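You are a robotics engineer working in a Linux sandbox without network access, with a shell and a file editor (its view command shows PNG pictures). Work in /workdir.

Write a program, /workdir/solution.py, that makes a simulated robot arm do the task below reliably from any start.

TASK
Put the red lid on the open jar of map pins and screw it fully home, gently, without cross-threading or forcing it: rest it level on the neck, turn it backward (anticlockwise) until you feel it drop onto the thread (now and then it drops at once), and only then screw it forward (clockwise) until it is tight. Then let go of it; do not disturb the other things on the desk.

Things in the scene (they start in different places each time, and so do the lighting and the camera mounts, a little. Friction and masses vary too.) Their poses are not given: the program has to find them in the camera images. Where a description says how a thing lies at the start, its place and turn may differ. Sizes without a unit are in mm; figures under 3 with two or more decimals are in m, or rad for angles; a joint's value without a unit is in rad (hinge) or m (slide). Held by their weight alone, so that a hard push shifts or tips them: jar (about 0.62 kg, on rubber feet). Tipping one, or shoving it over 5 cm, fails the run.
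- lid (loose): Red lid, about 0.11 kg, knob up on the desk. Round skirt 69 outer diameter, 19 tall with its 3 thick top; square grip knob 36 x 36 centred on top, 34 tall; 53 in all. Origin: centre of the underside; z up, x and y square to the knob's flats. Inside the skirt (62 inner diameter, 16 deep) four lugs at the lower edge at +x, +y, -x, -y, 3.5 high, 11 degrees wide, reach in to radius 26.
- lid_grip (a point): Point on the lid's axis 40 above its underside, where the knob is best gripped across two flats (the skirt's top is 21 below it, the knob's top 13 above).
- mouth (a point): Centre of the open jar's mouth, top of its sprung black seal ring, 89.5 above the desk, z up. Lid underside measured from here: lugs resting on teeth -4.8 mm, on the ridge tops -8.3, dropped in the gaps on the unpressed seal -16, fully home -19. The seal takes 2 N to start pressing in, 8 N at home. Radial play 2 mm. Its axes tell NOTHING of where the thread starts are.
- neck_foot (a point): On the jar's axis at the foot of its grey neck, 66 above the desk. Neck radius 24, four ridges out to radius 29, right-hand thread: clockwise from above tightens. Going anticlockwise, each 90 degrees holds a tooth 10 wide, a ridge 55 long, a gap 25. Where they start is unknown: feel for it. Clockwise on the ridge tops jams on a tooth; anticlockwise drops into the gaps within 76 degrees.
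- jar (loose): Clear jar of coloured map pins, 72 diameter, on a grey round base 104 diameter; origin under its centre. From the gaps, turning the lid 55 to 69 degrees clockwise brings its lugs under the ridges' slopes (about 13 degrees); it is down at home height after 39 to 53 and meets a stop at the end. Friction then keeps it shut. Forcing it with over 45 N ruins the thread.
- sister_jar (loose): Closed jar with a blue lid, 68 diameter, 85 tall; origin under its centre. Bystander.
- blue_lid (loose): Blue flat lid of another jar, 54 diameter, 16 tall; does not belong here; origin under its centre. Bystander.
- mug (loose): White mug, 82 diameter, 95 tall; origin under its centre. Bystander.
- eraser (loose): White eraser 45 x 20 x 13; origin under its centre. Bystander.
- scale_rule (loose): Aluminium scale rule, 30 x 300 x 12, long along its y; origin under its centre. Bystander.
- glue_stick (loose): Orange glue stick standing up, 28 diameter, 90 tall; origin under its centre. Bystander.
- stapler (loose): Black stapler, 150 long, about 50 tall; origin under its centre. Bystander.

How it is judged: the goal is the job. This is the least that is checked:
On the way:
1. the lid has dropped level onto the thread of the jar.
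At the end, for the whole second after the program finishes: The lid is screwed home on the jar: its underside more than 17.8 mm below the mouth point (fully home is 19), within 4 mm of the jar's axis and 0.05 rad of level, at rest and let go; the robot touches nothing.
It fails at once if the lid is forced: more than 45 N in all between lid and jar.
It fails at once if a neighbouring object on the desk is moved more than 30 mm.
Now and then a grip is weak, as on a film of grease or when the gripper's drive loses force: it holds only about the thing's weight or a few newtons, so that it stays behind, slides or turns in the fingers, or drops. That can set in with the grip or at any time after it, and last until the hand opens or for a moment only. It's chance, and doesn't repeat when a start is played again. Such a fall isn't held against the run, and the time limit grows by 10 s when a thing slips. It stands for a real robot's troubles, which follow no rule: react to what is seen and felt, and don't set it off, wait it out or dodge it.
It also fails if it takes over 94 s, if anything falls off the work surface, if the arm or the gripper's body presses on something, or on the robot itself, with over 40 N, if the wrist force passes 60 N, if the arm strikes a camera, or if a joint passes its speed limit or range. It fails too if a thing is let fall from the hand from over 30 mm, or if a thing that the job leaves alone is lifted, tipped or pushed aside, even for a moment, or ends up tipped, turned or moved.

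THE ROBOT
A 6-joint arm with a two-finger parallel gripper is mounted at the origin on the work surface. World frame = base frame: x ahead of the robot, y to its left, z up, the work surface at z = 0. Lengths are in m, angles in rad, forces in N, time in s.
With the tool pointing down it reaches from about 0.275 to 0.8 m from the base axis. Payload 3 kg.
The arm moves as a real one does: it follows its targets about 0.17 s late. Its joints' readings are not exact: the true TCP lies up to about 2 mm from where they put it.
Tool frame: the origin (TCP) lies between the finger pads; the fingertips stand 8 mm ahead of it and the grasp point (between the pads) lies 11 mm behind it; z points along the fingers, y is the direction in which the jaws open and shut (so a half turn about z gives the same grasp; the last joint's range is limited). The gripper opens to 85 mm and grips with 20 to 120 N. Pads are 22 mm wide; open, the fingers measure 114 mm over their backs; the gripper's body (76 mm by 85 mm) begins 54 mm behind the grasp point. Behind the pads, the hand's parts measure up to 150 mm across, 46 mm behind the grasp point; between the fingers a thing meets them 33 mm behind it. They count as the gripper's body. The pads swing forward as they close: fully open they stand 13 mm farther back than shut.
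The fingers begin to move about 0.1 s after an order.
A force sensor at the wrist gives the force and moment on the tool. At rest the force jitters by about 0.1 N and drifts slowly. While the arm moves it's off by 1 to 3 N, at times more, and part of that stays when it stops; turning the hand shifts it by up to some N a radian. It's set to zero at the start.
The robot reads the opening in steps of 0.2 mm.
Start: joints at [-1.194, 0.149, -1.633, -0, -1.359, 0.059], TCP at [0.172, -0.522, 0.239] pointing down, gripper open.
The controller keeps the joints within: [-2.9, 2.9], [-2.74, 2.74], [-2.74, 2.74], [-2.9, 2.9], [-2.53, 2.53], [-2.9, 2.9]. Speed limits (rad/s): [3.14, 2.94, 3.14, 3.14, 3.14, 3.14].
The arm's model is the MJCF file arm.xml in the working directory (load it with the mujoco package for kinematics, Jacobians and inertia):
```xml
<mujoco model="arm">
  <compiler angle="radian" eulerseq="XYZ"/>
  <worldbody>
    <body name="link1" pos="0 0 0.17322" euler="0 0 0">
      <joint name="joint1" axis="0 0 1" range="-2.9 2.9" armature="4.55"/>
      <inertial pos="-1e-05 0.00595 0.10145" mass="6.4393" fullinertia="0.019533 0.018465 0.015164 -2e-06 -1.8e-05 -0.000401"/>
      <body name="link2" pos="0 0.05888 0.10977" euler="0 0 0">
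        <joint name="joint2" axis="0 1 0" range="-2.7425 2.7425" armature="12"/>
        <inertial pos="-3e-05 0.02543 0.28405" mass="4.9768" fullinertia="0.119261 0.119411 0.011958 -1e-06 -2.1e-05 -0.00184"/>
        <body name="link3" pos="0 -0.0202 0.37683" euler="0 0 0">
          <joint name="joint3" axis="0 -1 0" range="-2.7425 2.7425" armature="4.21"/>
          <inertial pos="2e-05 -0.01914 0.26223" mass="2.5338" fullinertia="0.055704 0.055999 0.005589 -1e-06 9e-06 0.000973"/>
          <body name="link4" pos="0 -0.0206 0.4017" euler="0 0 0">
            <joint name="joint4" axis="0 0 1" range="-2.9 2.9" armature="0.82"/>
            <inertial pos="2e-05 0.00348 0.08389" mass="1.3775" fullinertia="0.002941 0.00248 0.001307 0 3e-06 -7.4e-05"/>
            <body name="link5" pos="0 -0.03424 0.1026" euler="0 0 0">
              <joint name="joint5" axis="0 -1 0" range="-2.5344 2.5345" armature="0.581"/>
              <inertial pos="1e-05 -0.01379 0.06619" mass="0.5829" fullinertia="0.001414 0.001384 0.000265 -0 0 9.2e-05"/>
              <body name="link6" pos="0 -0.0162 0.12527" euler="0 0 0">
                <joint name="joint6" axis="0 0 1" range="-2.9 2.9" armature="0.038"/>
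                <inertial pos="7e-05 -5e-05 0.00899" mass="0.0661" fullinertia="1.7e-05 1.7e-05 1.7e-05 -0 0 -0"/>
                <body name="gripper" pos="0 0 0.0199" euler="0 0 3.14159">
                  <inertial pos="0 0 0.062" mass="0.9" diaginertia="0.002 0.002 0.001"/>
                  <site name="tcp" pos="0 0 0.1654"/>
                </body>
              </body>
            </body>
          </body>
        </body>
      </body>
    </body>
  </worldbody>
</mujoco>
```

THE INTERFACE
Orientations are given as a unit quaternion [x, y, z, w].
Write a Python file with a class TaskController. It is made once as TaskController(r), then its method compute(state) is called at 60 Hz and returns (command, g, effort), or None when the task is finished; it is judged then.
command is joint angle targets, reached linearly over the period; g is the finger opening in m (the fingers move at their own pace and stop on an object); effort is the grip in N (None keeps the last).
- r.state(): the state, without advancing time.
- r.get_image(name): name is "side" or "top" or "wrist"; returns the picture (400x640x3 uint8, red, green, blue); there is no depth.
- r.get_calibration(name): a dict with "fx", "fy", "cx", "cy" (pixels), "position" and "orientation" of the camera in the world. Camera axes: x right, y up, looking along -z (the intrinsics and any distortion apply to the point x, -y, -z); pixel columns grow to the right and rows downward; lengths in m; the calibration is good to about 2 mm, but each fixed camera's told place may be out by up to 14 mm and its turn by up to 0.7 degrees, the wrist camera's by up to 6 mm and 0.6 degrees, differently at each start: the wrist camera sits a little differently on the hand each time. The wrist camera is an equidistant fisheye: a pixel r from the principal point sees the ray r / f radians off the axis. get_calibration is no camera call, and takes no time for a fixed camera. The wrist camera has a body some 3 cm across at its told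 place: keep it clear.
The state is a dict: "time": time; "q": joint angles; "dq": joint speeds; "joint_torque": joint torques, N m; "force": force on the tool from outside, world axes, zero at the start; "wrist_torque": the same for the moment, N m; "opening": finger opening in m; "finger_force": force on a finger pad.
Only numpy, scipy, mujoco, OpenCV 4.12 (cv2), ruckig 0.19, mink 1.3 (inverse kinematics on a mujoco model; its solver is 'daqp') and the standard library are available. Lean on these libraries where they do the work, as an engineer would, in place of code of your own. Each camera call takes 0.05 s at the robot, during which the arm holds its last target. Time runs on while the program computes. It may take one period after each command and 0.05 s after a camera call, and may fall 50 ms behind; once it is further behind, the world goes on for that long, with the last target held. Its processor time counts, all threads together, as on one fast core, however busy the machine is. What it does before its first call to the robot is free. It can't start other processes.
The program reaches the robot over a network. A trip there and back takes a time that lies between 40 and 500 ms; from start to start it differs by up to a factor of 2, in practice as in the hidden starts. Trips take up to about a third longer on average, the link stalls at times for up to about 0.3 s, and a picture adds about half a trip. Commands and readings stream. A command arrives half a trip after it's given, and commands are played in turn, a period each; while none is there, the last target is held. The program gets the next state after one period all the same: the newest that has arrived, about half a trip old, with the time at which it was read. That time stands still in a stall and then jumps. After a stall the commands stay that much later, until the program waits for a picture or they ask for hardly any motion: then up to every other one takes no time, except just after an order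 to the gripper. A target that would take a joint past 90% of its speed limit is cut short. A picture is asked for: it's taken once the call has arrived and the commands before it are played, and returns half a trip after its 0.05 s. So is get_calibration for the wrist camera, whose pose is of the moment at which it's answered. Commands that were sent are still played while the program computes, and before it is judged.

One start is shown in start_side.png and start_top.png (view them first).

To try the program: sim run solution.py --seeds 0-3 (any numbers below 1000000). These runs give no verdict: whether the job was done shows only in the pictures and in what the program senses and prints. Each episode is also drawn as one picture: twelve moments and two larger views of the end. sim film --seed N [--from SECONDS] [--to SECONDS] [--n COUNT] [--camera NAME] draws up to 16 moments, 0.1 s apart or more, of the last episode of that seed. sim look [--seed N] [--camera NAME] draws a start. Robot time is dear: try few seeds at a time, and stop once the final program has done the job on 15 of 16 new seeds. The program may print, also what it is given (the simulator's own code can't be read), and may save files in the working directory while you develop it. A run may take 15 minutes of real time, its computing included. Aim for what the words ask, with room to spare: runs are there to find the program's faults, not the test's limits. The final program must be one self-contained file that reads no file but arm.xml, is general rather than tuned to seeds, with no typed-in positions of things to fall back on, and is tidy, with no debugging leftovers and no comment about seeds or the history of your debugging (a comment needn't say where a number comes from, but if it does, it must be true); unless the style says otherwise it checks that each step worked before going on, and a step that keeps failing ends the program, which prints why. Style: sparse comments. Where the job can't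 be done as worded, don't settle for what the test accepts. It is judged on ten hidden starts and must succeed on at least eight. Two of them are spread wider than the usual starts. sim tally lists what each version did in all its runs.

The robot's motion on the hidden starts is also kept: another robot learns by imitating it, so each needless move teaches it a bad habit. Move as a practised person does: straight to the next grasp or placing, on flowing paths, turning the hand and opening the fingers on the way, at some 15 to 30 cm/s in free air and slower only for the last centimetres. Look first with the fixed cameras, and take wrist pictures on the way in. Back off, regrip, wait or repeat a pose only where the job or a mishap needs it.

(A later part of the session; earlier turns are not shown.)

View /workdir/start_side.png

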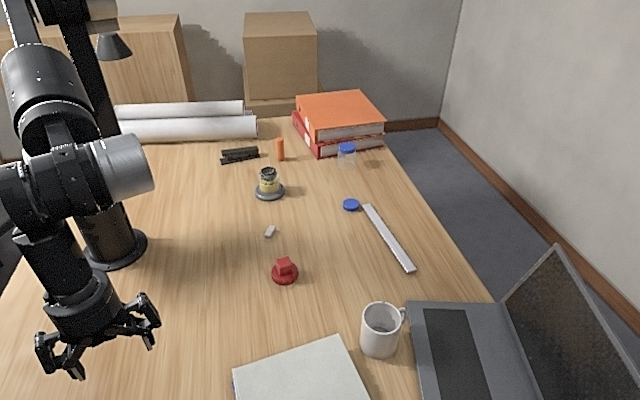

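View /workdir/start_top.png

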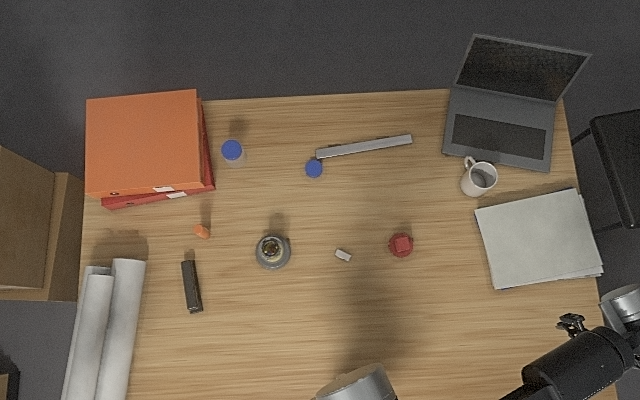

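```bash
cd /workdir; python - <<'E'
s=open('part1.py').read()
a=s.index("# Depths of");b=s.index("def wrap(")
s=s[:a]+'''# Depths of the lid's underside below the mouth.
ON_TEETH, ON_RIDGES, IN_GAPS, HOME = 0.0048, 0.0083, 0.016, 0.019
ENTERED, DROPPED = 0.0036, 0.014

GRIP_Z = 0.029  # TCP above the lid's underside
LOOK_Z = 0.115
CARRY_Z = MOUTH_Z + GRIP_Z + 0.04
FULL_OPEN, PART_OPEN = 0.085, 0.062
GRIP_FORCE = 40.0
LID_WEIGHT = 1.1
PRESS, TOUCH = 6.0, 2.8
STOP_TORQUE = 0.15
TRAVEL_SPEED, NEAR_SPEED, TOUCH_SPEED = 0.28, 0.15, 0.008
BACK_RATE, SCREW_RATE, SNUG_RATE = 25 * DEG, 45 * DEG, 8 * DEG
ATTEMPTS = 5


class Failure(Exception):
    """Ends the job."""


class Mishap(Exception):
    """Calls for a new grasp."""


'''+s[b:]
a=s.index("def spot_lid");b=s.index("def spot_jar")
s=s[:a]+'''def spot_lid(picture, camera, jar=None):
    """Place of the red blob that best matches an upright lid, on the desk or on the given jar."""
    count, labels, stats, centres = cv2.connectedComponentsWithStats(picture.lid_coloured.astype(np.uint8))
    shape = np.vstack([CIRCLE * SKIRT_R, CIRCLE * SKIRT_R + UP * SKIRT_H, CIRCLE * KNOB_W / 2 + UP * LID_H])
    middle = 0.022
    best, place = 0.5, None
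    for i in range(1, count):
        area = stats[i, cv2.CC_STAT_AREA]
        if area < 80:
            continue
        low, high = (camera.on_plane(centres[i], z + middle) - UP * middle for z in (0, MOUTH_Z - ON_RIDGES))
        guess = high if jar is not None and apart(high, jar) < 0.025 else low
        if not within_reach(*guess[:2]):
            continue
        hull = cv2.convexHull(np.round(camera.project(shape + guess)).astype(np.int32))
        drawn = cv2.fillConvexPoly(np.zeros(labels.shape, np.uint8), hull, 1) > 0
        shared = np.count_nonzero(labels[drawn] == i)
        overlap = shared / (np.count_nonzero(drawn) + area - shared)
        if overlap > best:
            best, place = overlap, guess
    return place


'''+s[b:]
s=s.replace('''def hand_axes''','''def apart(a, b):
    return np.hypot(a[0] - b[0], a[1] - b[1])


def hand_axes''')
a=s.index("    def see_held");b=s.index("    def see_jar")
s=s[:a]+'''    def see_held(self, picture, guess):
        """The held lid's underside in the tool frame, from the skirt's near half and the knob's far edge."""
        self.expect("held", guess, [0.001, 0.001, 0.005])
        ends = np.array([[-KNOB_W / 2, y, -LID_H] for y in (-0.012, 0.012)])
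        knob = Outline("held", np.linspace(*ends, 14), np.tile([-1, 0, 0], (14, 1)), np.tile([0, 1, 0], (14, 1)),
                       picture.red, 0.06)

        def outlines():
            return [knob, self.cylinder("held", None, SKIRT_R - 0.0003, 0, -SKIRT_H, picture.red, 0.06,
                                        CIRCLE[CIRCLE[:, 0] > -0.05])]

        quality, _ = self.lock_on("held", outlines, None, (20, 8, 3, 2))
        return self.value["held"].copy() if quality > 0.5 else None

'''+s[b:]
a=s.index("    def cylinder");b=s.index("    def find_edges")
s=s[:a]+'''    def cylinder(self, body, hand, radius, bottom, top, channel, contrast, arc=CIRCLE):
        facing = arc @ (self.camera(hand).position - self.value[body]) > radius
        points = arc * radius + np.where(facing, bottom, top)[:, None] * UP
        return Outline(body, points, arc, np.cross(UP, arc), channel, contrast)

'''+s[b:]
s=s.replace('''    IN_HAND = ("pads", "held")

''','')
s+='''
def placing_yaw(yaw, lid, jar):
    """The least turn that lets the camera lead the way to the jar and leaves the wrist room to screw."""
    out = bearing(jar)
    way = wrap(bearing(jar - lid) - out)
    return out + np.clip(np.clip(yaw - out, way - 60 * DEG, way + 60 * DEG), -55 * DEG, 40 * DEG)


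def grasp_yaw(turn, yaw, lid, jar, views):
    """The grasp across the knob's flats that is clear of other things and needs the least turning."""
    out = bearing(lid)
    options = [out + wrap(turn + k * np.pi / 2 - out) for k in range(4)]
    return min((option for option in options if abs(option - out) < 115 * DEG),
               key=lambda option: (0.6 * abs(option - yaw) + abs(placing_yaw(option, lid, jar) - option)
                                   + 30 * crowding(views, option)))


# ---------------------------------------------------------------- the job

class TaskController:
    """Each step is a generator that sets self.pose and self.opening and yields once a period."""

    def __init__(self, r):
        self.arm = Arm()
        self.robot = r
        self.loads = deque(maxlen=12)
        self.sense(r.state())
        self.q = np.array(self.state["q"])
        self.pose = np.r_[self.hand[0], bearing(self.hand[1][:, 0])]
        self.opening = FULL_OPEN
        self.eye = self.jar = self.lid = self.held = self.gap_yaw = None
        self.unloaded = self.rate = self.grip_width = 0.0
        self.touching = False
        self.steps = self.job()

    def compute(self, state):
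        self.sense(state)
        try:
            next(self.steps)
        except StopIteration:
            return None
        except Failure as failure:
            print(f"Stopped: {failure}")
            return None
        self.q = self.arm.inverse(self.pose, self.q)
        return self.q, self.opening, GRIP_FORCE

    def job(self):
        yaw = yield from self.approach(self.survey())
        for _ in range(ATTEMPTS):
            try:
                yield from self.grasp(yaw)
                if not self.lid_on_neck():
                    yield from self.put_on_neck()
                yield from self.turn_back()
                yield from self.tighten()
                yield from self.let_go()
                return
            except Mishap as mishap:
                print(f"{self.state['time']:.1f} s: {mishap}")
                yaw = yield from self.recover()
        raise Failure(f"the lid was not home after {ATTEMPTS} grasps")

    # Sensing

    def sense(self, state):
        self.state = state
        self.hand = self.arm.forward(state["q"])
        self.loads.append((state["force"][2], state["wrist_torque"][2]))

    def load(self, samples):
        return np.mean(list(self.loads)[-samples:], axis=0)

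    def press(self):
        return self.load(3)[0] - self.unloaded

    def torque(self):
        return self.load(3)[1]

    def depth(self):
        return MOUTH_Z + self.held[2] - self.hand[0][2]

    def yaw(self):
        return self.pose[3] + wrap(bearing(self.hand[1][:, 0]) - self.pose[3])

    def empty(self):
        return self.state["opening"] < KNOB_W - 0.006

    def lid_on_neck(self):
        return apart(self.lid, self.jar) < 0.012 and self.lid[2] < MOUTH_Z - 0.002

    def check_grip(self):
        if self.empty():
            raise Mishap("the lid slipped out of the fingers")
        if self.state["opening"] > self.grip_width + 0.0015:
            raise Mishap("the lid turned in the fingers")

    def fixed_view(self, name):
        told = self.robot.get_calibration(name)
        return Picture(self.robot.get_image(name)), Camera(told, told["position"], optical_axes(told))

    def wrist_picture(self):
        image = self.robot.get_image("wrist")
        self.sense(self.robot.state())
        return Picture(image)

    # Moving

    def move(self, corners, speed, end_speed=0.0, carrying=False):
        for pose in glide([self.pose, *corners], speed, end_speed):
            step, self.pose = pose - self.pose, pose
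            yield
            if carrying and self.empty():
                for share in np.linspace(1, 0, 15):
                    self.pose = self.pose + share * step
                    yield
                raise Mishap("the lid slipped out of the fingers")

    def wait(self, seconds, until=lambda: False):
        for _ in range(round(seconds / DT)):
            if until():
                return True
            yield
        return False

    def settle(self, tolerance):
        yield from self.wait(1.0, lambda: np.linalg.norm(self.hand[0] - self.pose[:3]) < tolerance
                             and np.abs(self.state["dq"]).max() < 15 * tolerance)

    def open_fingers(self, width):
        self.opening = width
        if not (yield from self.wait(2.0, lambda: self.state["opening"] > width - 0.015)):
            raise Failure("the fingers do not open")

    def bear_down(self):
        """One period of sinking while the lid is free, or of holding a light pressure while it rests."""
        press, z = self.press(), self.hand[0][2]
        if self.touching and press > TOUCH - 0.5:
            self.pose[2] += np.clip(0.0002 * (press - PRESS), -0.004, 0.004) * DT
        elif press > TOUCH:
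            self.touching = True
            if self.depth() < DROPPED:  # a hard contact: take back what the target has run ahead
                self.pose[2] = max(self.pose[2], z - 0.0009)
        else:
            self.touching = False
            if self.pose[2] > z - 0.0035:
                self.pose[2] -= TOUCH_SPEED * DT

    def turn_to(self, yaw):
        """Turn about the lid's axis."""
        self.pose[:3] += (hand_axes(self.pose[3]) - hand_axes(yaw)) @ self.held
        self.pose[3] = yaw

    def turn(self, rate):
        self.rate += np.clip(rate - self.rate, -5 * DT, 5 * DT)
        # Never run far ahead of the readings, which stand still when the link stalls.
        if abs(self.pose[3] - self.yaw()) < max(0.45 * abs(self.rate), 3 * DEG) or abs(self.rate) > abs(rate):
            self.turn_to(self.pose[3] + self.rate * DT)

    # Steps

    def survey(self):
        """Find the lid and the jar with the fixed cameras; return the views that show the lid."""
        seen = [self.fixed_view(name) for name in ("top", "side")]
        self.eye = WristVision(self.robot.get_calibration("wrist"), self.hand)
        views = [(*view, lid) for view in seen if (lid := spot_lid(*view)) is not None]
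        self.jar = next((jar for view in seen if (jar := spot_jar(*view)) is not None), None)
        if not views or self.jar is None:
            raise Failure("the fixed cameras do not show both the red lid and the open jar")
        return views

    def approach(self, views):
        """Go above the lid and look at it; return the yaw to grasp it with."""
        self.lid = views[0][2]
        yaw = grasp_yaw(knob_turn(views), self.pose[3], self.lid, self.jar, views)
        above = np.r_[self.lid + UP * LOOK_Z, yaw]
        self.opening = FULL_OPEN
        rise = [np.r_[self.pose[:2], above[2], self.pose[3]]] if self.pose[2] < above[2] else []
        yield from self.move(rise + [above], TRAVEL_SPEED)
        return (yield from self.look_at_lid())

    def look_at_lid(self):
        for _ in range(3):
            yield from self.wait(1.5, lambda: self.state["opening"] > FULL_OPEN - 0.0005)
            yield from self.settle(0.003)
            picture = self.wrist_picture()
            if not self.eye.edges:
                self.eye.see_pads(picture)
            camera = self.eye.camera(self.hand)
            guess = spot_lid(picture, camera, self.jar)
            guess = self.lid if guess is None else guess
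            lid = self.eye.see_lid(picture, self.hand, guess, 0.01 if guess[2] > LID_H else 0.0001)
            if lid is not None:
                self.lid = lid
                return self.pose[3] + wrap(knob_turn([(picture, camera, lid)]) - self.pose[3], np.pi / 2)
            yield from self.wait(0.3)
        raise Failure("the wrist camera does not show the lid upright")

    def grasp(self, yaw):
        grip = np.r_[self.lid + UP * GRIP_Z, yaw]
        lined_up = np.r_[grip[:2], 0.3 * grip[2] + 0.7 * self.pose[2], yaw]
        self.opening = PART_OPEN
        yield from self.move([lined_up, (lined_up + grip) / 2, grip], NEAR_SPEED)
        yield from self.wait(0.6, lambda: np.linalg.norm(self.hand[0] - grip[:3]) < 0.004)
        self.unloaded = self.load(6)[0] - LID_WEIGHT
        self.opening = 0.0
        yield from self.wait(1.2, lambda: self.state["opening"] < KNOB_W + 0.0005)
        yield from self.wait(0.08)
        self.grip_width = self.state["opening"]
        self.held = self.hand[1].T @ (self.lid - self.hand[0]) * [1, 0, 1]
        if abs(self.grip_width - KNOB_W) > 0.003:
            raise Mishap("the fingers did not close on the knob's flats")

    def put_on_neck(self):
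        self.gap_yaw = None
        for _ in range(3):
            yield from self.carry()
            slid = yield from self.line_up()
            yield from self.lower()
            if self.depth() > ENTERED:
                if slid:
                    raise Mishap("the lid slid in the fingers and may not be level")
                return
            print(f"{self.state['time']:.1f} s: the lid caught on the rim")
        yield from self.carry()
        raise Mishap("the lid does not go over the neck")

    def carry(self):
        """Stop just short of the jar, where the lid does not yet hide it from the camera."""
        start = self.pose
        yaw = placing_yaw(start[3], self.lid, self.jar)
        way = yaw + np.clip(wrap(bearing(self.jar - self.lid) - yaw), -45 * DEG, 45 * DEG)
        lifted = np.r_[start[:2], CARRY_Z, start[3]]
        short = np.r_[self.jar - 0.068 * heading(way) + UP * CARRY_Z, yaw]
        level = lifted + (short - lifted) * 0.12 / max(apart(short, lifted), 0.13)
        yield from self.move([0.8 * start + 0.2 * lifted, lifted, level, short], TRAVEL_SPEED, carrying=True)

    def line_up(self):
        """Locate the jar and the held lid in one picture; return whether the lid has slid."""
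        for _ in range(3):
            yield from self.settle(0.0012)
            picture = self.wrist_picture()
            self.check_grip()
            guess = spot_jar(picture, self.eye.camera(self.hand), self.jar)
            jar = self.eye.see_jar(picture, self.hand, self.jar if guess is None else guess)
            if jar is not None:
                break
            yield from self.move([self.pose + np.r_[0.015 * UP - 0.02 * heading(self.pose[3]), 0]], NEAR_SPEED)
        else:
            raise Mishap("the wrist camera does not show the jar")
        self.jar = jar
        held = self.eye.see_held(picture, self.held)
        if held is None:
            raise Mishap("the lid hangs crooked in the fingers")
        slid = abs(held[2] - self.held[2]) > 0.0025 or apart(held, self.held) > 0.002
        if not slid:
            camera = self.eye.camera()
            held = camera.on_plane(camera.project(held), self.held[2])
        self.held = held
        return slid

    def lower(self):
        yaw = self.pose[3]
        mouth = self.jar + UP * MOUTH_Z - hand_axes(yaw) @ self.held
        height = self.pose[2] - mouth[2]
        speed = 0.045
        yield from self.move([np.r_[mouth + UP * height * share, yaw] for share in (0.95, 0.55)],
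                             NEAR_SPEED, speed, carrying=True)
        self.unloaded = self.load(12)[0]
        for _ in range(round(4 / DT)):
            self.check_grip()
            height = self.pose[2] - mouth[2]
            if height < 0 or self.press() > PRESS:
                break
            if height > 0.002 or apart(self.hand[0], mouth) < 0.001:
                self.pose[2] -= min(speed, TOUCH_SPEED + 2.5 * height) * DT
            yield
        if self.press() < PRESS:
            self.unloaded = self.load(12)[0]
        self.touching = False
        for _ in range(round(6 / DT)):
            self.check_grip()
            self.bear_down()
            if self.touching:
                return
            if self.depth() > HOME + 0.008:
                break
            yield
        raise Mishap("no contact was felt with the jar")

    def turn_back(self):
        """Turn anticlockwise under light pressure until the lugs drop into the gaps."""
        if self.gap_yaw is not None and self.depth() > DROPPED:
            return
        start, idle = self.pose[3], self.load(12)[1]
        self.rate = 0.0
        for _ in range(round(12 / DT)):
            self.check_grip()
            self.bear_down()
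            if self.touching and self.depth() > DROPPED:
                self.gap_yaw = self.pose[3]
                return
            if self.pose[3] - start > 105 * DEG:
                break
            if idle - self.torque() > 2 * STOP_TORQUE:  # against the tooth at the far end of the gap
                self.rate = 0.0
                self.turn_to(self.yaw() - 6 * DEG)
                yield from self.wait(0.4)
            leaving_teeth = self.depth() < ON_RIDGES - 0.0012
            self.turn(BACK_RATE if self.touching or leaving_teeth else 0.0)
            yield
        yield from self.carry()
        raise Mishap("the lid did not drop onto the thread")

    def tighten(self):
        """Turn clockwise until the torque rises at the thread's stop."""
        idle = self.load(12)[1]
        recent = deque([idle], maxlen=45)
        self.rate = 0.0
        for _ in range(round(10 / DT)):
            self.check_grip()
            self.pose[2] += np.clip(0.0003 * (self.press() - PRESS), -0.004, 0.004) * DT
            turned = self.gap_yaw - self.yaw()
            recent.append(self.torque())
            near_stop = turned > 48 * DEG
            if self.torque() - idle > 0.5 or (near_stop and self.torque() - np.median(recent) > STOP_TORQUE):
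                self.turn_to(self.yaw())
                if near_stop and self.depth() > IN_GAPS + 0.001:
                    print(f"Tight after {turned / DEG:.0f} degrees, {1000 * self.depth():.1f} mm below the mouth.")
                    return
                break
            if turned > 85 * DEG:
                break
            to_go = 52 * DEG - (self.gap_yaw - self.pose[3])
            self.turn(-np.clip(SNUG_RATE + 4 * to_go, SNUG_RATE, SCREW_RATE))
            yield
        raise Failure("the thread did not run home")

    def let_go(self):
        yield from self.open_fingers(PART_OPEN)
        yield from self.move([self.pose + [0, 0, 0.06, 0]], NEAR_SPEED)
        yield from self.settle(0.003)
        home = self.jar + UP * (MOUTH_Z - HOME)
        lid = self.eye.see_lid(self.wrist_picture(), self.hand, home, 0.01)
        if lid is None or lid[2] > MOUTH_Z - DROPPED:
            raise Mishap("the lid does not look seated")

    def recover(self):
        """Leave the lid resting on something, find it again and return the yaw to grasp it with."""
        self.pose = np.r_[self.pose[:2], max(self.pose[2], self.hand[0][2]), self.pose[3]]
        if self.opening == 0 and not self.empty():
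            if apart(self.pose, self.jar) < 0.012 and self.depth() > 0:
                self.lid = self.jar + UP * (MOUTH_Z - self.depth())
                yield from self.open_fingers(FULL_OPEN)
                return (yield from self.look_at_lid())
            if self.pose[2] > self.lid[2] + GRIP_Z + 0.01:
                yield from self.set_down()
        yield from self.open_fingers(FULL_OPEN)
        if self.pose[2] < LOOK_Z - 0.03:
            yield from self.move([np.r_[self.pose[:2], LOOK_Z, self.pose[3]]], NEAR_SPEED)
        for _ in range(2):
            yield from self.settle(0.003)
            for name in ("wrist", "top", "side"):
                view = (self.wrist_picture(), self.eye.camera(self.hand)) if name == "wrist" else self.fixed_view(name)
                lid = spot_lid(*view, self.jar)
                if lid is not None:
                    return (yield from self.approach([(*view, lid)]))
            yield from self.move([self.pose + [0, 0, 0.1, 0]], TRAVEL_SPEED)
        raise Failure("no camera shows the lid upright and within reach")

    def set_down(self):
        """Put the lid back where it was picked up."""
        over = np.r_[self.lid[:2], self.pose[2:]]
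        low = np.r_[self.lid + UP * (GRIP_Z + 0.025), self.pose[3]]
        yield from self.move([(self.pose + 3 * over) / 4, over, (over + low) / 2, low], TRAVEL_SPEED, carrying=True)
        self.unloaded = self.load(12)[0]
        while self.press() < PRESS and self.pose[2] > self.lid[2] + GRIP_Z:
            self.pose[2] -= 1.5 * TOUCH_SPEED * DT
            yield
'''
open('solution.py','w').write(s)
E
cat > devtail.py <<'E'


import pickle as _pk, traceback as _tb
np.set_printoptions(precision=2, suppress=True)
_Base = TaskController
_lock = WristVision.lock_on
def _l(self, name, *a):
    q, f = _lock(self, name, *a); print('   ', name, 'q=%.2f' % q, self.value[name] * 1e3, 'prior', self.prior[name][0] * 1e3); return q, f
WristVision.lock_on = _l
class _R:
    def __init__(s, r): s.r = r; s.pics = []; s.cal = {}
    def state(s): return s.r.state()
    def get_calibration(s, n): s.cal[n] = s.r.get_calibration(n); return s.cal[n]
    def get_image(s, n): im = s.r.get_image(n); s.pics.append((n, im, s.r.state())); return im
class TaskController(_Base):
    def __init__(s, r): s.log = []; super().__init__(_R(r))
    def hook(s, tag, out): return out
    def compute(s, st):
        try: out = super().compute(st)
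        except Exception: _tb.print_exc(); print(_tb.format_exc()); out = None
        g = s.steps; names = []
        while g is not None and g.gi_frame is not None: names.append(g.gi_code.co_name); g = g.gi_yieldfrom
        tag = ([n for n in names if n not in ('move', 'wait', 'settle')] or ['end'])[-1]
        s.log.append((st, s.pose.copy(), tag, s.depth() if s.held is not None else 0, s.press(), s.touching))
        if out is None: _pk.dump((s.log, s.robot.pics, s.robot.cal), open('data/r%d.pkl' % int(s.robot.cal['top']['position'][0] * 1e6), 'wb')); print('log', int(s.robot.cal['top']['position'][0] * 1e6)); return None
        return s.hook(tag, out)
E
cat > show.py <<'E'
from solution import *
import pickle,sys
np.set_printoptions(precision=2,suppress=True,linewidth=190,floatmode='fixed',sign=' ')
A=Arm();log=pickle.load(open('data/r%s.pkl'%sys.argv[1],'rb'))[0];f0=None
tags=sys.argv[3].split(',') if len(sys.argv)>3 else ('lower','turn_back','tighten','open_fingers')
for st,pose,tag,d,F,t in log[::int(sys.argv[2])]:
    if tag not in tags: continue
    f0=f0 or st
    p,M=A.forward(st['q']);print('%.2f %-5s d %.1f lead %.1f yaw %.1f %.1f F %.1f %d'%(st['time'],tag[:6],d*1e3,(p[2]-pose[2])*1e3,pose[3]/DEG,bearing(M[:,0])/DEG,F,t),(p-pose[:3])[:2]*1e3,(st['force']-f0['force'])[:2],st['wrist_torque']-f0['wrist_torque'],'%.1f %.0f'%(st['opening']*1e3,st['finger_force']))
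E
cat solution.py devtail.py > dev.py; sim run dev.py --seeds 0-1; python show.py 283321 5
```

```text
seed 0: ran (24.66 s, 0.07 s of it while the program computed)
  peaks (forces smoothed over 0.04 s; joint_speed as a share of its limit): {'wrist_N': 9.42, 'joint_speed': 0.25}
  printed:
        shift q=1.00 [ 4.1  -2.85  3.1 ] prior [0. 0. 0.]
        lid q=0.69 [615.54 159.46  -0.02] prior [619.12 157.26  -0.  ]
        jar q=0.68 [ 682.21 -203.04    0.12] prior [ 684. -202.    0.]
        jar q=0.81 [ 682.25 -203.22   -1.7 ] prior [ 684. -202.    0.]
        held q=0.84 [-1.87 -1.01 34.75] prior [-0.42  0.   29.64]
    11.2 s: the lid slid in the fingers and may not be level
        lid q=0.72 [ 682.82 -204.98   82.97] prior [ 684.33 -206.09   81.2 ]
    Stopped: the thread did not run home
    log 283321
seed 1: ran (23.87 s, 0.07 s of it while the program computed)
  peaks (forces smoothed over 0.04 s; joint_speed as a share of its limit): {'wrist_N': 10.66, 'joint_speed': 0.25}
  printed:
        shift q=1.00 [3.28 3.18 2.06] prior [0. 0. 0.]
        lid q=0.89 [631.03 116.66  -0.  ] prior [631.49 114.35  -0.  ]
        jar q=0.97 [ 575.86 -267.91   -0.66] prior [ 576. -270.    0.]
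        jar q=0.92 [ 575.54 -268.15   -2.03] prior [ 576. -270.    0.]
        held q=0.80 [-1.36 -0.76 34.38] prior [-0.26  0.   29.75]
    11.3 s: the lid slid in the fingers and may not be level
        lid q=0.74 [ 574.94 -270.42   83.39] prior [ 575.64 -272.64   81.2 ]
    Tight after 72 degrees, 20.4 mm below the mouth.
        lid q=0.86 [ 574.92 -271.57   70.15] prior [ 574.74 -268.79   70.5 ]
    log 255921
seed 0 drawn, picture: /workdir/pics/film_12_0.png
seed 1 drawn, picture: /workdir/pics/film_12_1.png
2 run
8.16 lower d -34.4 lead 0.1 yaw -19.0 -19.0 F 0.2 0 [-0.06  0.65] [ 0.00  0.00] [ 0.00  0.00  0.00] 35.5 41
8.24 lower d -34.3 lead 0.1 yaw -19.0 -19.0 F 0.4 0 [-0.44  1.40] [-0.12 -0.05] [-0.00  0.01 -0.01] 35.5 41
8.33 lower d -34.3 lead 0.2 yaw -19.0 -19.0 F 0.4 0 [-2.10  5.14] [-0.13 -0.30] [ 0.01 -0.01 -0.02] 35.5 41
8.42 lower d -34.3 lead 0.6 yaw -19.0 -19.0 F 0.5 0 [-5.34 12.61] [-0.51  0.17] [ 0.02  0.03 -0.01] 35.5 41
8.50 lower d -34.4 lead 1.4 yaw -19.0 -19.0 F 0.3 0 [-8.91 21.10] [-0.18  0.69] [ 0.04  0.02 -0.03] 35.5 41
8.58 lower d -34.5 lead 2.8 yaw -19.0 -18.9 F -0.1 0 [-11.30  27.16] [-0.40  0.43] [ 0.04  0.05 -0.00] 35.5 41
8.66 lower d -34.2 lead 4.5 yaw -19.0 -19.0 F -0.0 0 [-12.64  30.70] [-0.43 -0.64] [ 0.04  0.03  0.00] 35.5 41
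8.74 lower d -33.2 lead 6.5 yaw -19.0 -19.0 F 0.6 0 [-12.09  29.49] [ 0.29  0.18] [ 0.02  0.03 -0.01] 35.5 41
8.82 lower d -31.4 lead 8.3 yaw -19.0 -19.0 F -0.2 0 [-9.75 23.68] [-0.15  0.10] [ 0.01  0.01 -0.01] 35.5 41
8.92 lower d -28.6 lead 9.3 yaw -19.0 -19.1 F 0.3 0 [-5.79 13.98] [-0.27 -0.59] [-0.03 -0.00 -0.02] 35.5 41
8.99 lower d -25.5 lead 9.6 yaw -19.0 -19.1 F 0.5 0 [-2.98  6.81] [ 0.11 -1.07] [-0.06 -0.02 -0.01] 35.5 41
9.07 lower d -21.5 lead 9.3 yaw -19.0 -19.1 F 0.4 0 [-1.94  2.31] [-0.05 -1.05] [-0.04  0.00 -0.01] 35.5 41
9.16 lower d -17.9 lead 8.7 yaw -19.0 -19.1 F -0.0 0 [-2.60  0.95] [-0.32  0.02] [ 0.01  0.04 -0.03] 35.5 41
9.25 lower d -15.6 lead 8.7 yaw -19.0 -19.1 F 0.1 0 [-0.90  0.33] [-0.15 -0.18] [ 0.00  0.02 -0.01] 35.5 41
9.33 lower d -13.9 lead 9.0 yaw -19.0 -19.0 F 0.1 0 [ 1.08 -0.17] [ 0.20 -0.05] [ 0.01  0.01 -0.01] 35.5 41
9.41 lower d -12.5 lead 9.1 yaw -19.0 -19.0 F 0.2 0 [ 2.16 -0.44] [-0.27 -0.27] [-0.01  0.01 -0.01] 35.5 41
9.45 lower d -11.2 lead 9.1 yaw -19.0 -19.0 F 0.4 0 [ 2.26 -0.47] [-0.09 -0.23] [ 0.00 -0.00 -0.02] 35.5 41
9.58 lower d -6.3 lead 4.4 yaw -19.0 -19.0 F -0.1 0 [ 1.04 -0.16] [-0.29 -0.23] [ 0.00  0.02 -0.01] 35.5 41
9.67 lower d -4.3 lead 3.4 yaw -19.0 -19.0 F 0.2 0 [ 0.52 -0.03] [-0.37 -0.78] [-0.01  0.03 -0.01] 35.5 41
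9.74 lower d -3.2 lead 3.1 yaw -19.0 -19.0 F -0.0 0 [ 0.37  0.01] [-0.19 -0.50] [-0.02  0.01 -0.00] 35.5 41
9.83 lower d -2.2 lead 2.7 yaw -19.0 -19.0 F 0.1 0 [ 0.30  0.03] [ 0.05 -0.42] [-0.02  0.02 -0.01] 35.5 41
9.91 lower d -1.3 lead 2.5 yaw -19.0 -19.0 F 0.2 0 [ 0.23  0.04] [-0.18 -0.39] [ 0.00  0.01 -0.02] 35.5 41
9.98 lower d -0.5 lead 2.4 yaw -19.0 -19.0 F 0.2 0 [ 0.16  0.07] [-0.32 -0.53] [-0.00  0.02 -0.00] 35.5 41
10.07 lower d 0.4 lead 2.2 yaw -19.0 -19.0 F 0.1 0 [ 0.09  0.08] [-0.31 -0.13] [-0.01  0.02 -0.02] 35.5 41
10.16 lower d 1.1 lead 2.1 yaw -19.0 -19.0 F 0.1 0 [ 0.07  0.08] [ 0.01  0.09] [ 0.02  0.01 -0.01] 35.5 41
10.25 lower d 1.9 lead 2.0 yaw -19.0 -19.0 F 0.1 0 [ 0.06  0.09] [-0.24 -0.25] [-0.00  0.00 -0.02] 35.5 41
10.33 lower d 2.6 lead 2.0 yaw -19.0 -19.0 F 0.1 0 [ 0.05  0.09] [ 0.12 -0.34] [ 0.02  0.00 -0.03] 35.5 41
10.42 lower d 3.2 lead 2.0 yaw -19.0 -19.0 F 0.2 0 [ 0.04  0.09] [-0.12 -0.19] [-0.01  0.01 -0.01] 35.5 41
10.50 lower d 3.9 lead 2.0 yaw -19.0 -19.0 F 0.0 0 [ 0.03  0.09] [-0.04 -0.01] [ 0.01  0.00 -0.02] 35.5 41
10.58 lower d 4.6 lead 2.0 yaw -19.0 -19.0 F 0.1 0 [ 0.03  0.10] [-0.12 -0.14] [ 0.01  0.01  0.00] 35.5 41
10.66 lower d 5.2 lead 2.0 yaw -19.0 -19.0 F 0.2 0 [ 0.03  0.09] [ 0.26 -0.48] [-0.01  0.01 -0.02] 35.5 41
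10.74 lower d 5.9 lead 2.0 yaw -19.0 -19.0 F 0.3 0 [ 0.03  0.09] [-0.00 -0.28] [ 0.01  0.01 -0.02] 35.5 41
10.82 lower d 6.5 lead 2.0 yaw -19.0 -19.0 F 0.3 0 [ 0.03  0.09] [-0.22 -0.41] [ 0.00  0.02 -0.03] 35.5 41
10.92 lower d 7.3 lead 1.9 yaw -19.0 -19.0 F 0.3 0 [ 0.03  0.10] [-0.00 -0.10] [ 0.01  0.01 -0.02] 35.5 41
11.00 lower d 7.9 lead 1.9 yaw -19.0 -19.0 F -0.2 0 [ 0.03  0.10] [ 0.08 -0.08] [ 0.01  0.02 -0.01] 35.5 41
11.07 lower d 8.5 lead 2.0 yaw -19.0 -19.0 F -0.2 0 [ 0.03  0.10] [-0.27 -0.13] [-0.00  0.02 -0.02] 35.5 41
11.17 lower d 9.3 lead 1.9 yaw -19.0 -19.0 F -0.2 0 [ 0.02  0.09] [-0.54 -0.23] [ 0.00  0.01 -0.02] 35.5 41
11.24 open_f d 9.7 lead 0.0 yaw -19.0 -19.0 F 3.5 1 [ 0.08  0.07] [-1.21  0.04] [ 0.07  0.24 -0.00] 35.5 41
11.32 open_f d 9.7 lead -0.0 yaw -19.0 -19.0 F 6.3 1 [ 0.18  0.04] [-1.95  0.05] [ 0.11  0.34 -0.01] 35.5 41
11.42 open_f d 9.8 lead -0.1 yaw -19.0 -19.0 F 8.8 1 [ 0.35 -0.00] [-2.13  0.10] [ 0.15  0.42 -0.00] 35.5 42
11.50 open_f d 10.0 lead -0.3 yaw -19.0 -19.0 F 1.0 1 [ 0.25  0.05] [-0.56 -0.09] [ 0.01  0.03  0.00] 46.2 0
11.57 open_f d 10.0 lead -0.3 yaw -19.0 -19.0 F 1.1 1 [ 0.24  0.04] [-0.37 -0.21] [ 0.01  0.03 -0.02] 57.2 0
12.72 turn_b d 6.5 lead 0.4 yaw -17.8 -19.0 F 5.6 1 [-0.20 -0.43] [-0.17  0.18] [ 0.04  0.04 -0.01] 35.5 43
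12.80 turn_b d 6.5 lead 0.4 yaw -15.7 -19.0 F 5.6 1 [-0.20 -0.43] [-0.12  0.16] [ 0.06  0.04 -0.01] 35.5 43
12.88 turn_b d 6.5 lead 0.4 yaw -13.6 -18.4 F 5.6 1 [-0.11 -0.45] [-0.80  0.07] [ 0.09  0.13 -0.04] 35.5 43
12.97 turn_b d 6.5 lead 0.4 yaw -11.6 -16.9 F 5.0 1 [ 0.14 -0.51] [ 0.27 -0.69] [ 0.06  0.00 -0.05] 35.5 43
13.06 turn_b d 6.6 lead 0.5 yaw -9.5 -15.1 F 3.9 1 [ 0.15 -0.51] [ 0.05 -0.50] [ 0.06 -0.03 -0.03] 35.5 43
13.13 turn_b d 6.6 lead 0.5 yaw -7.4 -13.3 F 2.7 1 [ 0.16 -0.51] [-0.52 -0.95] [-0.00 -0.04 -0.03] 35.5 43
13.22 turn_b d 6.6 lead 1.0 yaw -5.3 -11.3 F 1.8 0 [ 0.18 -0.51] [-0.58 -1.24] [-0.00 -0.02  0.00] 35.5 43
13.30 turn_b d 6.6 lead 1.7 yaw -3.2 -9.2 F 0.3 0 [ 0.17 -0.51] [-0.74 -1.56] [-0.02  0.03 -0.00] 35.5 43
13.38 turn_b d 6.8 lead 2.1 yaw -1.1 -7.1 F 0.2 0 [ 0.12 -0.49] [-1.16 -1.29] [-0.04  0.07  0.00] 35.5 43
13.47 turn_b d 7.8 lead 1.8 yaw 0.1 -4.8 F 0.1 0 [-0.03 -0.46] [-1.76 -1.46] [-0.05  0.06  0.01] 35.5 43
13.55 turn_b d 8.9 lead 1.4 yaw 0.2 -3.0 F -0.4 0 [-0.19 -0.42] [-1.55 -1.50] [-0.05  0.07  0.00] 35.5 43
13.63 turn_b d 9.6 lead 1.3 yaw 0.2 -1.4 F -0.5 0 [-0.31 -0.39] [-1.68 -2.50] [-0.08  0.07  0.00] 35.5 43
13.71 turn_b d 10.0 lead 0.9 yaw 0.2 -0.6 F 2.9 1 [-0.22 -0.41] [-2.07 -2.08] [-0.05  0.20 -0.00] 35.5 43
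13.81 turn_b d 10.0 lead 0.9 yaw 1.8 -0.1 F 5.4 1 [-0.01 -0.46] [-2.75 -1.71] [-0.00  0.34 -0.02] 35.5 43
13.88 turn_b d 10.0 lead 0.8 yaw 3.9 0.1 F 7.8 1 [ 0.12 -0.50] [-2.63 -1.53] [ 0.03  0.33 -0.01] 35.5 44
13.97 turn_b d 10.0 lead 0.8 yaw 5.9 1.1 F 8.1 1 [ 0.24 -0.51] [-3.24 -1.32] [ 0.11  0.36 -0.03] 35.5 44
14.05 turn_b d 10.0 lead 0.8 yaw 8.0 2.5 F 7.8 1 [ 0.24 -0.52] [-2.59 -1.35] [ 0.05  0.30 -0.04] 35.5 44
14.14 turn_b d 10.0 lead 0.7 yaw 10.1 4.5 F 7.8 1 [ 0.25 -0.52] [-2.27 -1.82] [-0.01  0.25 -0.01] 35.5 44
14.22 turn_b d 10.0 lead 0.7 yaw 12.2 6.3 F 7.6 1 [ 0.25 -0.52] [-2.15 -2.65] [-0.06  0.20 -0.03] 35.5 44
14.31 turn_b d 10.0 lead 0.7 yaw 14.3 8.5 F 7.6 1 [ 0.26 -0.52] [-2.17 -2.78] [-0.08  0.16 -0.02] 35.5 44
14.38 turn_b d 10.0 lead 0.7 yaw 16.4 10.4 F 7.6 1 [ 0.26 -0.52] [-2.03 -3.71] [-0.11  0.15 -0.01] 35.5 44
14.47 turn_b d 10.0 lead 0.6 yaw 18.4 12.7 F 7.3 1 [ 0.26 -0.51] [-2.19 -3.49] [-0.09  0.17 -0.02] 35.5 44
14.55 turn_b d 10.0 lead 0.6 yaw 20.5 14.6 F 7.7 1 [ 0.25 -0.51] [-2.77 -3.53] [-0.06  0.25 -0.01] 35.5 44
14.64 turn_b d 10.0 lead 0.6 yaw 22.6 16.8 F 7.5 1 [ 0.24 -0.50] [-2.94 -3.77] [-0.04  0.32 -0.01] 35.5 44
14.72 turn_b d 10.0 lead 0.6 yaw 24.7 18.7 F 7.5 1 [ 0.24 -0.50] [-3.38 -3.76] [-0.01  0.35  0.00] 35.5 44
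14.81 turn_b d 10.0 lead 0.5 yaw 26.8 21.0 F 8.0 1 [ 0.24 -0.49] [-3.08 -3.78] [-0.02  0.34 -0.01] 35.5 44
14.89 turn_b d 10.0 lead 0.5 yaw 28.9 23.1 F 7.5 1 [ 0.24 -0.50] [-3.18 -4.68] [-0.07  0.33 -0.01] 35.5 44
14.97 turn_b d 10.0 lead 0.5 yaw 30.9 25.2 F 7.5 1 [ 0.24 -0.49] [-3.26 -4.42] [-0.09  0.29  0.01] 35.5 44
15.05 turn_b d 10.0 lead 0.4 yaw 33.0 27.1 F 7.7 1 [ 0.24 -0.49] [-3.19 -5.15] [-0.08  0.27  0.03] 35.5 44
15.14 turn_b d 10.0 lead 0.4 yaw 35.1 29.3 F 7.7 1 [ 0.24 -0.48] [-3.54 -4.85] [-0.06  0.24  0.00] 35.5 44
15.22 turn_b d 10.0 lead 0.4 yaw 37.2 31.2 F 7.5 1 [ 0.24 -0.48] [-2.69 -5.26] [-0.05  0.21  0.02] 35.5 44
15.30 turn_b d 10.0 lead 0.4 yaw 39.3 33.3 F 6.7 1 [ 0.24 -0.48] [-2.70 -5.79] [-0.08  0.18  0.00] 35.5 44
15.38 turn_b d 10.1 lead 0.3 yaw 41.4 35.2 F 5.9 1 [ 0.24 -0.48] [-2.57 -6.40] [-0.10  0.17  0.03] 35.5 43
15.47 turn_b d 10.1 lead 0.3 yaw 43.4 37.5 F 5.3 1 [ 0.22 -0.47] [-3.11 -6.01] [-0.03  0.22  0.03] 35.5 43
15.55 turn_b d 10.1 lead 0.3 yaw 45.5 39.6 F 3.4 1 [ 0.20 -0.45] [-3.12 -6.70] [ 0.02  0.22  0.02] 35.5 43
15.64 turn_b d 10.1 lead 0.4 yaw 47.6 41.8 F 2.5 1 [ 0.19 -0.44] [-2.14 -6.37] [ 0.08  0.22  0.03] 35.5 43
15.72 turn_b d 10.1 lead 1.0 yaw 48.5 43.7 F 1.7 0 [ 0.18 -0.44] [-2.49 -6.42] [ 0.01  0.20  0.05] 35.5 43
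15.80 turn_b d 10.2 lead 1.7 yaw 48.5 45.8 F 0.1 0 [ 0.17 -0.45] [-2.95 -6.87] [-0.07  0.21  0.06] 35.5 43
15.89 turn_b d 10.3 lead 2.2 yaw 48.5 47.3 F 0.1 0 [ 0.07 -0.43] [-2.29 -7.90] [-0.24  0.11  0.07] 35.5 43
15.97 turn_b d 11.5 lead 1.7 yaw 48.5 48.0 F -0.4 0 [-0.13 -0.39] [-2.15 -7.86] [-0.27  0.08  0.06] 35.5 43
16.05 turn_b d 12.5 lead 1.3 yaw 48.5 48.3 F -0.2 0 [-0.26 -0.36] [-2.26 -8.48] [-0.27  0.09  0.06] 35.5 43
16.14 turn_b d 13.2 lead 1.3 yaw 48.5 48.4 F -0.3 0 [-0.30 -0.35] [-2.19 -8.22] [-0.28  0.08  0.06] 35.5 43
16.22 turn_b d 13.6 lead 1.5 yaw 48.5 48.4 F -0.2 0 [-0.20 -0.37] [-2.22 -8.35] [-0.28  0.08  0.07] 35.5 43
16.31 turn_b d 14.2 lead 1.7 yaw 48.5 48.5 F -0.0 0 [-0.15 -0.39] [-2.39 -8.56] [-0.27  0.09  0.08] 35.5 43
16.38 turn_b d 14.7 lead 1.8 yaw 48.5 48.5 F -0.0 0 [-0.13 -0.39] [-2.60 -8.46] [-0.27  0.09  0.08] 35.5 43
16.40 turn_b d 14.8 lead 2.3 yaw 48.5 48.5 F -0.1 0 [-0.13 -0.40] [-2.68 -8.55] [-0.28  0.08  0.09] 35.5 43
16.54 turn_b d 15.9 lead 1.9 yaw 48.5 48.5 F -0.3 0 [-0.13 -0.39] [-2.07 -8.28] [-0.27  0.06  0.06] 35.5 43
16.63 turn_b d 16.4 lead 2.1 yaw 48.5 48.5 F -0.3 0 [-0.15 -0.39] [-2.18 -8.19] [-0.26  0.09  0.05] 35.5 43
16.73 turn_b d 16.9 lead 2.3 yaw 48.5 48.5 F -0.4 0 [-0.10 -0.40] [-2.21 -8.02] [-0.27  0.10  0.07] 35.5 43
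16.81 turn_b d 17.5 lead 2.3 yaw 48.5 48.5 F -0.3 0 [-0.10 -0.40] [-2.20 -8.09] [-0.28  0.09  0.08] 35.5 43
16.88 turn_b d 17.9 lead 2.6 yaw 48.5 48.5 F 2.1 0 [-0.07 -0.41] [-2.45 -8.09] [-0.26  0.21  0.06] 35.5 43
16.97 tighte d 18.3 lead 2.7 yaw 48.4 48.5 F 2.8 1 [-0.05 -0.41] [-3.19 -8.17] [-0.24  0.27  0.05] 35.5 43
17.06 tighte d 19.0 lead 2.1 yaw 46.8 48.5 F 4.5 1 [-0.04 -0.41] [-3.27 -7.72] [-0.21  0.35  0.05] 35.5 43
17.14 tighte d 19.6 lead 1.5 yaw 43.4 48.5 F 5.7 1 [-0.03 -0.42] [-3.67 -7.30] [-0.18  0.42  0.05] 35.5 43
17.22 tighte d 20.1 lead 1.0 yaw 39.7 48.5 F 6.5 1 [-0.03 -0.42] [-3.98 -7.41] [-0.18  0.44  0.06] 35.5 43
17.30 tighte d 20.4 lead 0.7 yaw 35.9 47.3 F 7.1 1 [ 0.18 -0.49] [-3.97 -7.56] [-0.24  0.44  0.13] 35.5 44
17.39 tighte d 20.4 lead 0.6 yaw 32.2 44.7 F 7.0 1 [ 0.18 -0.48] [-3.25 -7.26] [-0.18  0.34  0.12] 35.5 44
17.47 tighte d 20.4 lead 0.6 yaw 28.4 41.9 F 6.8 1 [ 0.18 -0.47] [-3.85 -6.90] [-0.12  0.44  0.13] 35.5 44
17.55 tighte d 20.4 lead 0.6 yaw 24.7 38.4 F 6.5 1 [ 0.18 -0.48] [-4.00 -5.53] [-0.09  0.43  0.11] 35.5 44
17.63 tighte d 20.4 lead 0.6 yaw 20.9 34.7 F 6.8 1 [ 0.19 -0.48] [-3.63 -4.99] [-0.10  0.35  0.12] 35.5 44
17.73 tighte d 20.4 lead 0.6 yaw 17.2 30.6 F 7.2 1 [ 0.19 -0.49] [-4.14 -5.00] [-0.13  0.35  0.09] 35.5 44
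17.79 tighte d 20.4 lead 0.5 yaw 13.4 27.6 F 7.3 1 [ 0.19 -0.51] [-3.86 -5.52] [-0.22  0.38  0.11] 35.5 44
17.89 tighte d 20.4 lead 0.5 yaw 9.7 23.2 F 6.8 1 [ 0.19 -0.50] [-3.02 -3.64] [-0.10  0.33  0.11] 35.5 44
17.97 tighte d 20.4 lead 0.5 yaw 5.9 19.8 F 7.8 1 [ 0.18 -0.49] [-4.07 -3.16] [-0.01  0.46  0.11] 35.5 44
18.06 tighte d 20.4 lead 0.4 yaw 2.6 15.7 F 7.3 1 [ 0.18 -0.49] [-4.41 -2.59] [ 0.05  0.51  0.10] 35.5 44
18.13 tighte d 20.4 lead 0.4 yaw 0.6 12.3 F 7.0 1 [ 0.18 -0.49] [-4.12 -2.21] [ 0.09  0.45  0.10] 35.5 44
18.22 tighte d 20.4 lead 0.4 yaw -0.5 8.6 F 6.3 1 [ 0.18 -0.50] [-4.12 -3.04] [-0.03  0.43  0.10] 35.5 43
18.30 tighte d 20.5 lead 0.4 yaw -1.7 5.2 F 5.2 1 [ 0.16 -0.53] [-2.73 -3.08] [-0.20  0.41  0.11] 35.5 43
18.38 tighte d 20.5 lead 0.4 yaw -2.6 2.6 F 4.5 1 [ 0.15 -0.51] [-3.37 -1.69] [-0.09  0.45  0.11] 35.5 43
18.38 tighte d 20.5 lead 0.4 yaw -2.6 2.6 F 4.4 1 [ 0.15 -0.51] [-3.37 -1.69] [-0.09  0.45  0.11] 35.5 43
18.55 tighte d 20.5 lead 0.5 yaw -3.5 -1.2 F 2.6 1 [ 0.16 -0.51] [-2.25 -1.64] [-0.17  0.23  0.12] 35.5 43
18.64 tighte d 20.5 lead 0.6 yaw -4.1 -2.0 F 2.0 1 [ 0.16 -0.51] [-2.47 -1.52] [-0.18  0.25  0.11] 35.5 43
18.72 tighte d 20.6 lead 0.5 yaw -4.8 -2.6 F 5.2 1 [ 0.09 -0.50] [-1.96 -1.67] [-0.11  0.15  0.10] 35.5 43
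18.80 tighte d 20.6 lead 0.5 yaw -5.5 -3.3 F 6.9 1 [ 0.10 -0.50] [-2.29 -1.21] [-0.06  0.25  0.08] 35.5 44
18.89 tighte d 20.7 lead 0.4 yaw -6.1 -4.0 F 6.8 1 [ 0.10 -0.50] [-1.76 -1.64] [-0.08  0.25  0.08] 35.5 44
18.98 tighte d 20.6 lead 0.4 yaw -6.8 -4.7 F 6.8 1 [ 0.10 -0.50] [-2.20 -1.67] [-0.06  0.25  0.08] 35.5 44
19.06 tighte d 20.7 lead 0.4 yaw -7.5 -5.4 F 6.9 1 [ 0.10 -0.50] [-1.93 -1.57] [-0.05  0.27  0.08] 35.5 44
19.13 tighte d 20.7 lead 0.4 yaw -8.1 -6.0 F 7.1 1 [ 0.10 -0.50] [-2.03 -1.19] [-0.04  0.28  0.08] 35.5 44
19.22 tighte d 20.6 lead 0.3 yaw -8.8 -6.6 F 7.1 1 [ 0.10 -0.50] [-2.20 -0.60] [-0.01  0.29  0.08] 35.5 44
19.31 tighte d 20.7 lead 0.3 yaw -9.5 -7.4 F 6.8 1 [ 0.10 -0.50] [-2.52 -0.81] [ 0.00  0.32  0.10] 35.5 44
19.39 tighte d 20.6 lead 0.3 yaw -10.1 -8.0 F 6.6 1 [ 0.09 -0.50] [-2.50 -0.80] [-0.01  0.35  0.08] 35.5 44
19.46 tighte d 20.7 lead 0.3 yaw -10.8 -8.5 F 7.0 1 [ 0.08 -0.50] [-2.96 -0.51] [ 0.03  0.47  0.14] 35.5 44
19.56 tighte d 20.7 lead 0.2 yaw -11.5 -9.3 F 7.4 1 [ 0.08 -0.50] [-2.33 -0.57] [ 0.00  0.46  0.18] 35.5 44
19.63 tighte d 20.7 lead 0.2 yaw -12.1 -9.9 F 7.3 1 [ 0.08 -0.51] [-2.35 -0.29] [-0.01  0.43  0.19] 35.5 44
19.72 tighte d 20.6 lead 0.2 yaw -12.8 -10.6 F 7.4 1 [ 0.09 -0.51] [-2.41 -0.76] [-0.03  0.41  0.19] 35.5 44
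19.80 tighte d 20.6 lead 0.2 yaw -13.5 -11.3 F 7.3 1 [ 0.09 -0.51] [-2.22 -0.52] [-0.01  0.39  0.17] 35.5 44
19.89 tighte d 20.6 lead 0.1 yaw -14.1 -12.0 F 7.1 1 [ 0.09 -0.52] [-2.16 -0.63] [-0.02  0.35  0.19] 35.5 44
19.98 tighte d 20.6 lead 0.1 yaw -14.8 -12.7 F 7.3 1 [ 0.10 -0.51] [-1.71 -0.74] [-0.01  0.31  0.19] 35.5 44
20.06 tighte d 20.6 lead 0.1 yaw -15.5 -13.3 F 7.2 1 [ 0.10 -0.51] [-1.21 -0.31] [ 0.01  0.25  0.20] 35.5 44
20.14 tighte d 20.6 lead 0.0 yaw -16.1 -14.0 F 7.2 1 [ 0.11 -0.52] [-1.11 -0.44] [-0.02  0.22  0.19] 35.5 44
20.22 tighte d 20.6 lead 0.0 yaw -16.8 -14.6 F 7.2 1 [ 0.11 -0.52] [-1.18 -0.57] [-0.02  0.18  0.20] 35.5 44
20.30 tighte d 20.6 lead -0.0 yaw -17.5 -15.3 F 7.0 1 [ 0.11 -0.52] [-0.84 -0.45] [-0.03  0.17  0.20] 35.5 44
20.38 tighte d 20.6 lead -0.0 yaw -18.1 -15.9 F 7.0 1 [ 0.11 -0.52] [-0.62 -0.77] [-0.03  0.16  0.19] 35.5 44
20.47 tighte d 20.6 lead -0.1 yaw -18.8 -16.6 F 7.0 1 [ 0.11 -0.52] [-0.35 -0.58] [-0.03  0.13  0.19] 35.5 44
20.56 tighte d 20.6 lead -0.1 yaw -19.5 -17.3 F 7.0 1 [ 0.12 -0.52] [-0.06 -0.44] [-0.04  0.11  0.18] 35.5 44
20.64 tighte d 20.6 lead -0.1 yaw -20.1 -18.0 F 6.8 1 [ 0.11 -0.52] [ 0.07 -0.55] [-0.01  0.11  0.18] 35.5 44
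20.72 tighte d 20.6 lead -0.1 yaw -20.8 -18.6 F 6.8 1 [ 0.11 -0.52] [-0.06 -0.19] [-0.02  0.10  0.19] 35.5 44
20.81 tighte d 20.6 lead -0.2 yaw -21.5 -19.3 F 7.3 1 [ 0.12 -0.53] [-0.58 -0.20] [-0.01  0.11  0.20] 35.5 44
20.89 tighte d 20.6 lead -0.2 yaw -22.1 -20.0 F 7.3 1 [ 0.12 -0.53] [-0.27 -0.38] [-0.01  0.12  0.19] 35.5 44
20.98 tighte d 20.6 lead -0.2 yaw -22.8 -20.7 F 7.0 1 [ 0.11 -0.53] [-0.05 -0.08] [-0.00  0.11  0.19] 35.5 44
21.06 tighte d 20.6 lead -0.2 yaw -23.5 -21.3 F 7.2 1 [ 0.12 -0.52] [-0.23 -0.22] [-0.02  0.10  0.18] 35.5 44
21.14 tighte d 20.6 lead -0.3 yaw -24.1 -22.0 F 7.3 1 [ 0.12 -0.53] [-0.00  0.22] [-0.01  0.09  0.19] 35.5 44
21.23 tighte d 20.6 lead -0.3 yaw -24.8 -22.7 F 7.6 1 [ 0.11 -0.52] [ 0.37  0.07] [ 0.01  0.10  0.20] 35.5 44
21.30 tighte d 20.6 lead -0.4 yaw -25.5 -23.3 F 7.4 1 [ 0.11 -0.53] [-0.15  0.70] [ 0.02  0.08  0.18] 35.5 44
21.39 tighte d 20.6 lead -0.4 yaw -26.1 -24.0 F 7.7 1 [ 0.11 -0.53] [ 0.13  0.33] [ 0.02  0.08  0.19] 35.5 44
21.48 tighte d 20.6 lead -0.4 yaw -26.8 -24.7 F 7.3 1 [ 0.11 -0.53] [ 0.21  0.54] [ 0.03  0.08  0.18] 35.5 44
21.55 tighte d 20.6 lead -0.4 yaw -27.5 -25.3 F 7.1 1 [ 0.12 -0.53] [ 0.19  0.76] [ 0.02  0.07  0.19] 35.5 44
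21.63 tighte d 20.6 lead -0.5 yaw -28.1 -25.9 F 7.0 1 [ 0.11 -0.53] [ 0.59  0.39] [ 0.02  0.08  0.18] 35.5 44
21.73 tighte d 20.6 lead -0.5 yaw -28.8 -26.7 F 7.1 1 [ 0.11 -0.53] [ 0.59  0.51] [ 0.03  0.07  0.18] 35.5 44
21.81 tighte d 20.6 lead -0.5 yaw -29.5 -27.3 F 7.3 1 [ 0.12 -0.53] [ 0.91  0.82] [ 0.03  0.05  0.18] 35.5 44
21.89 tighte d 20.6 lead -0.6 yaw -30.1 -28.0 F 7.6 1 [ 0.12 -0.53] [ 0.77  0.35] [ 0.03  0.07  0.19] 35.5 44
21.97 tighte d 20.6 lead -0.6 yaw -30.8 -28.6 F 7.5 1 [ 0.11 -0.53] [ 0.48  0.87] [ 0.05  0.07  0.19] 35.5 44
22.06 tighte d 20.6 lead -0.6 yaw -31.5 -29.3 F 7.5 1 [ 0.12 -0.53] [ 0.69  0.72] [ 0.05  0.06  0.19] 35.5 44
22.14 tighte d 20.6 lead -0.7 yaw -32.1 -30.0 F 7.4 1 [ 0.12 -0.53] [ 1.07  0.75] [ 0.05  0.04  0.18] 35.5 44
22.15 tighte d 20.6 lead -0.7 yaw -32.8 -30.1 F 7.2 1 [ 0.11 -0.53] [ 0.85  0.79] [ 0.04  0.05  0.19] 35.5 44
22.15 tighte d 20.6 lead -0.7 yaw -33.5 -30.1 F 7.2 1 [ 0.11 -0.53] [ 0.85  0.79] [ 0.04  0.05  0.19] 35.5 44
22.38 tighte d 20.6 lead -0.8 yaw -34.1 -31.6 F 7.7 1 [ 0.10 -0.50] [ 0.38  2.25] [ 0.27  0.17  0.20] 35.5 44
22.48 tighte d 20.6 lead -0.8 yaw -34.8 -31.9 F 7.6 1 [ 0.11 -0.52] [ 1.04  1.51] [ 0.17  0.07  0.18] 35.5 44
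22.56 tighte d 20.6 lead -0.9 yaw -35.5 -32.3 F 7.4 1 [ 0.11 -0.53] [ 1.27  0.91] [ 0.09  0.04  0.19] 35.5 44
22.64 tighte d 20.6 lead -0.9 yaw -36.1 -32.9 F 7.5 1 [ 0.11 -0.54] [ 1.01  0.76] [ 0.07  0.04  0.17] 35.5 44
22.72 tighte d 20.6 lead -0.9 yaw -36.8 -33.4 F 7.3 1 [ 0.11 -0.53] [ 1.48  0.75] [ 0.07  0.02  0.18] 35.5 44
22.81 tighte d 20.6 lead -1.0 yaw -37.5 -34.1 F 7.4 1 [ 0.12 -0.53] [ 1.44  1.30] [ 0.09  0.02  0.19] 35.5 44
22.88 tighte d 20.6 lead -1.0 yaw -38.1 -34.7 F 7.5 1 [ 0.11 -0.54] [ 1.53  1.62] [ 0.09  0.02  0.19] 35.5 44
22.98 tighte d 20.6 lead -1.0 yaw -38.8 -35.5 F 7.5 1 [ 0.11 -0.54] [ 1.46  0.95] [ 0.09  0.00  0.18] 35.5 44
23.06 tighte d 20.6 lead -1.1 yaw -39.5 -36.1 F 7.8 1 [ 0.11 -0.54] [ 1.38  0.57] [ 0.07  0.02  0.19] 35.5 44
```

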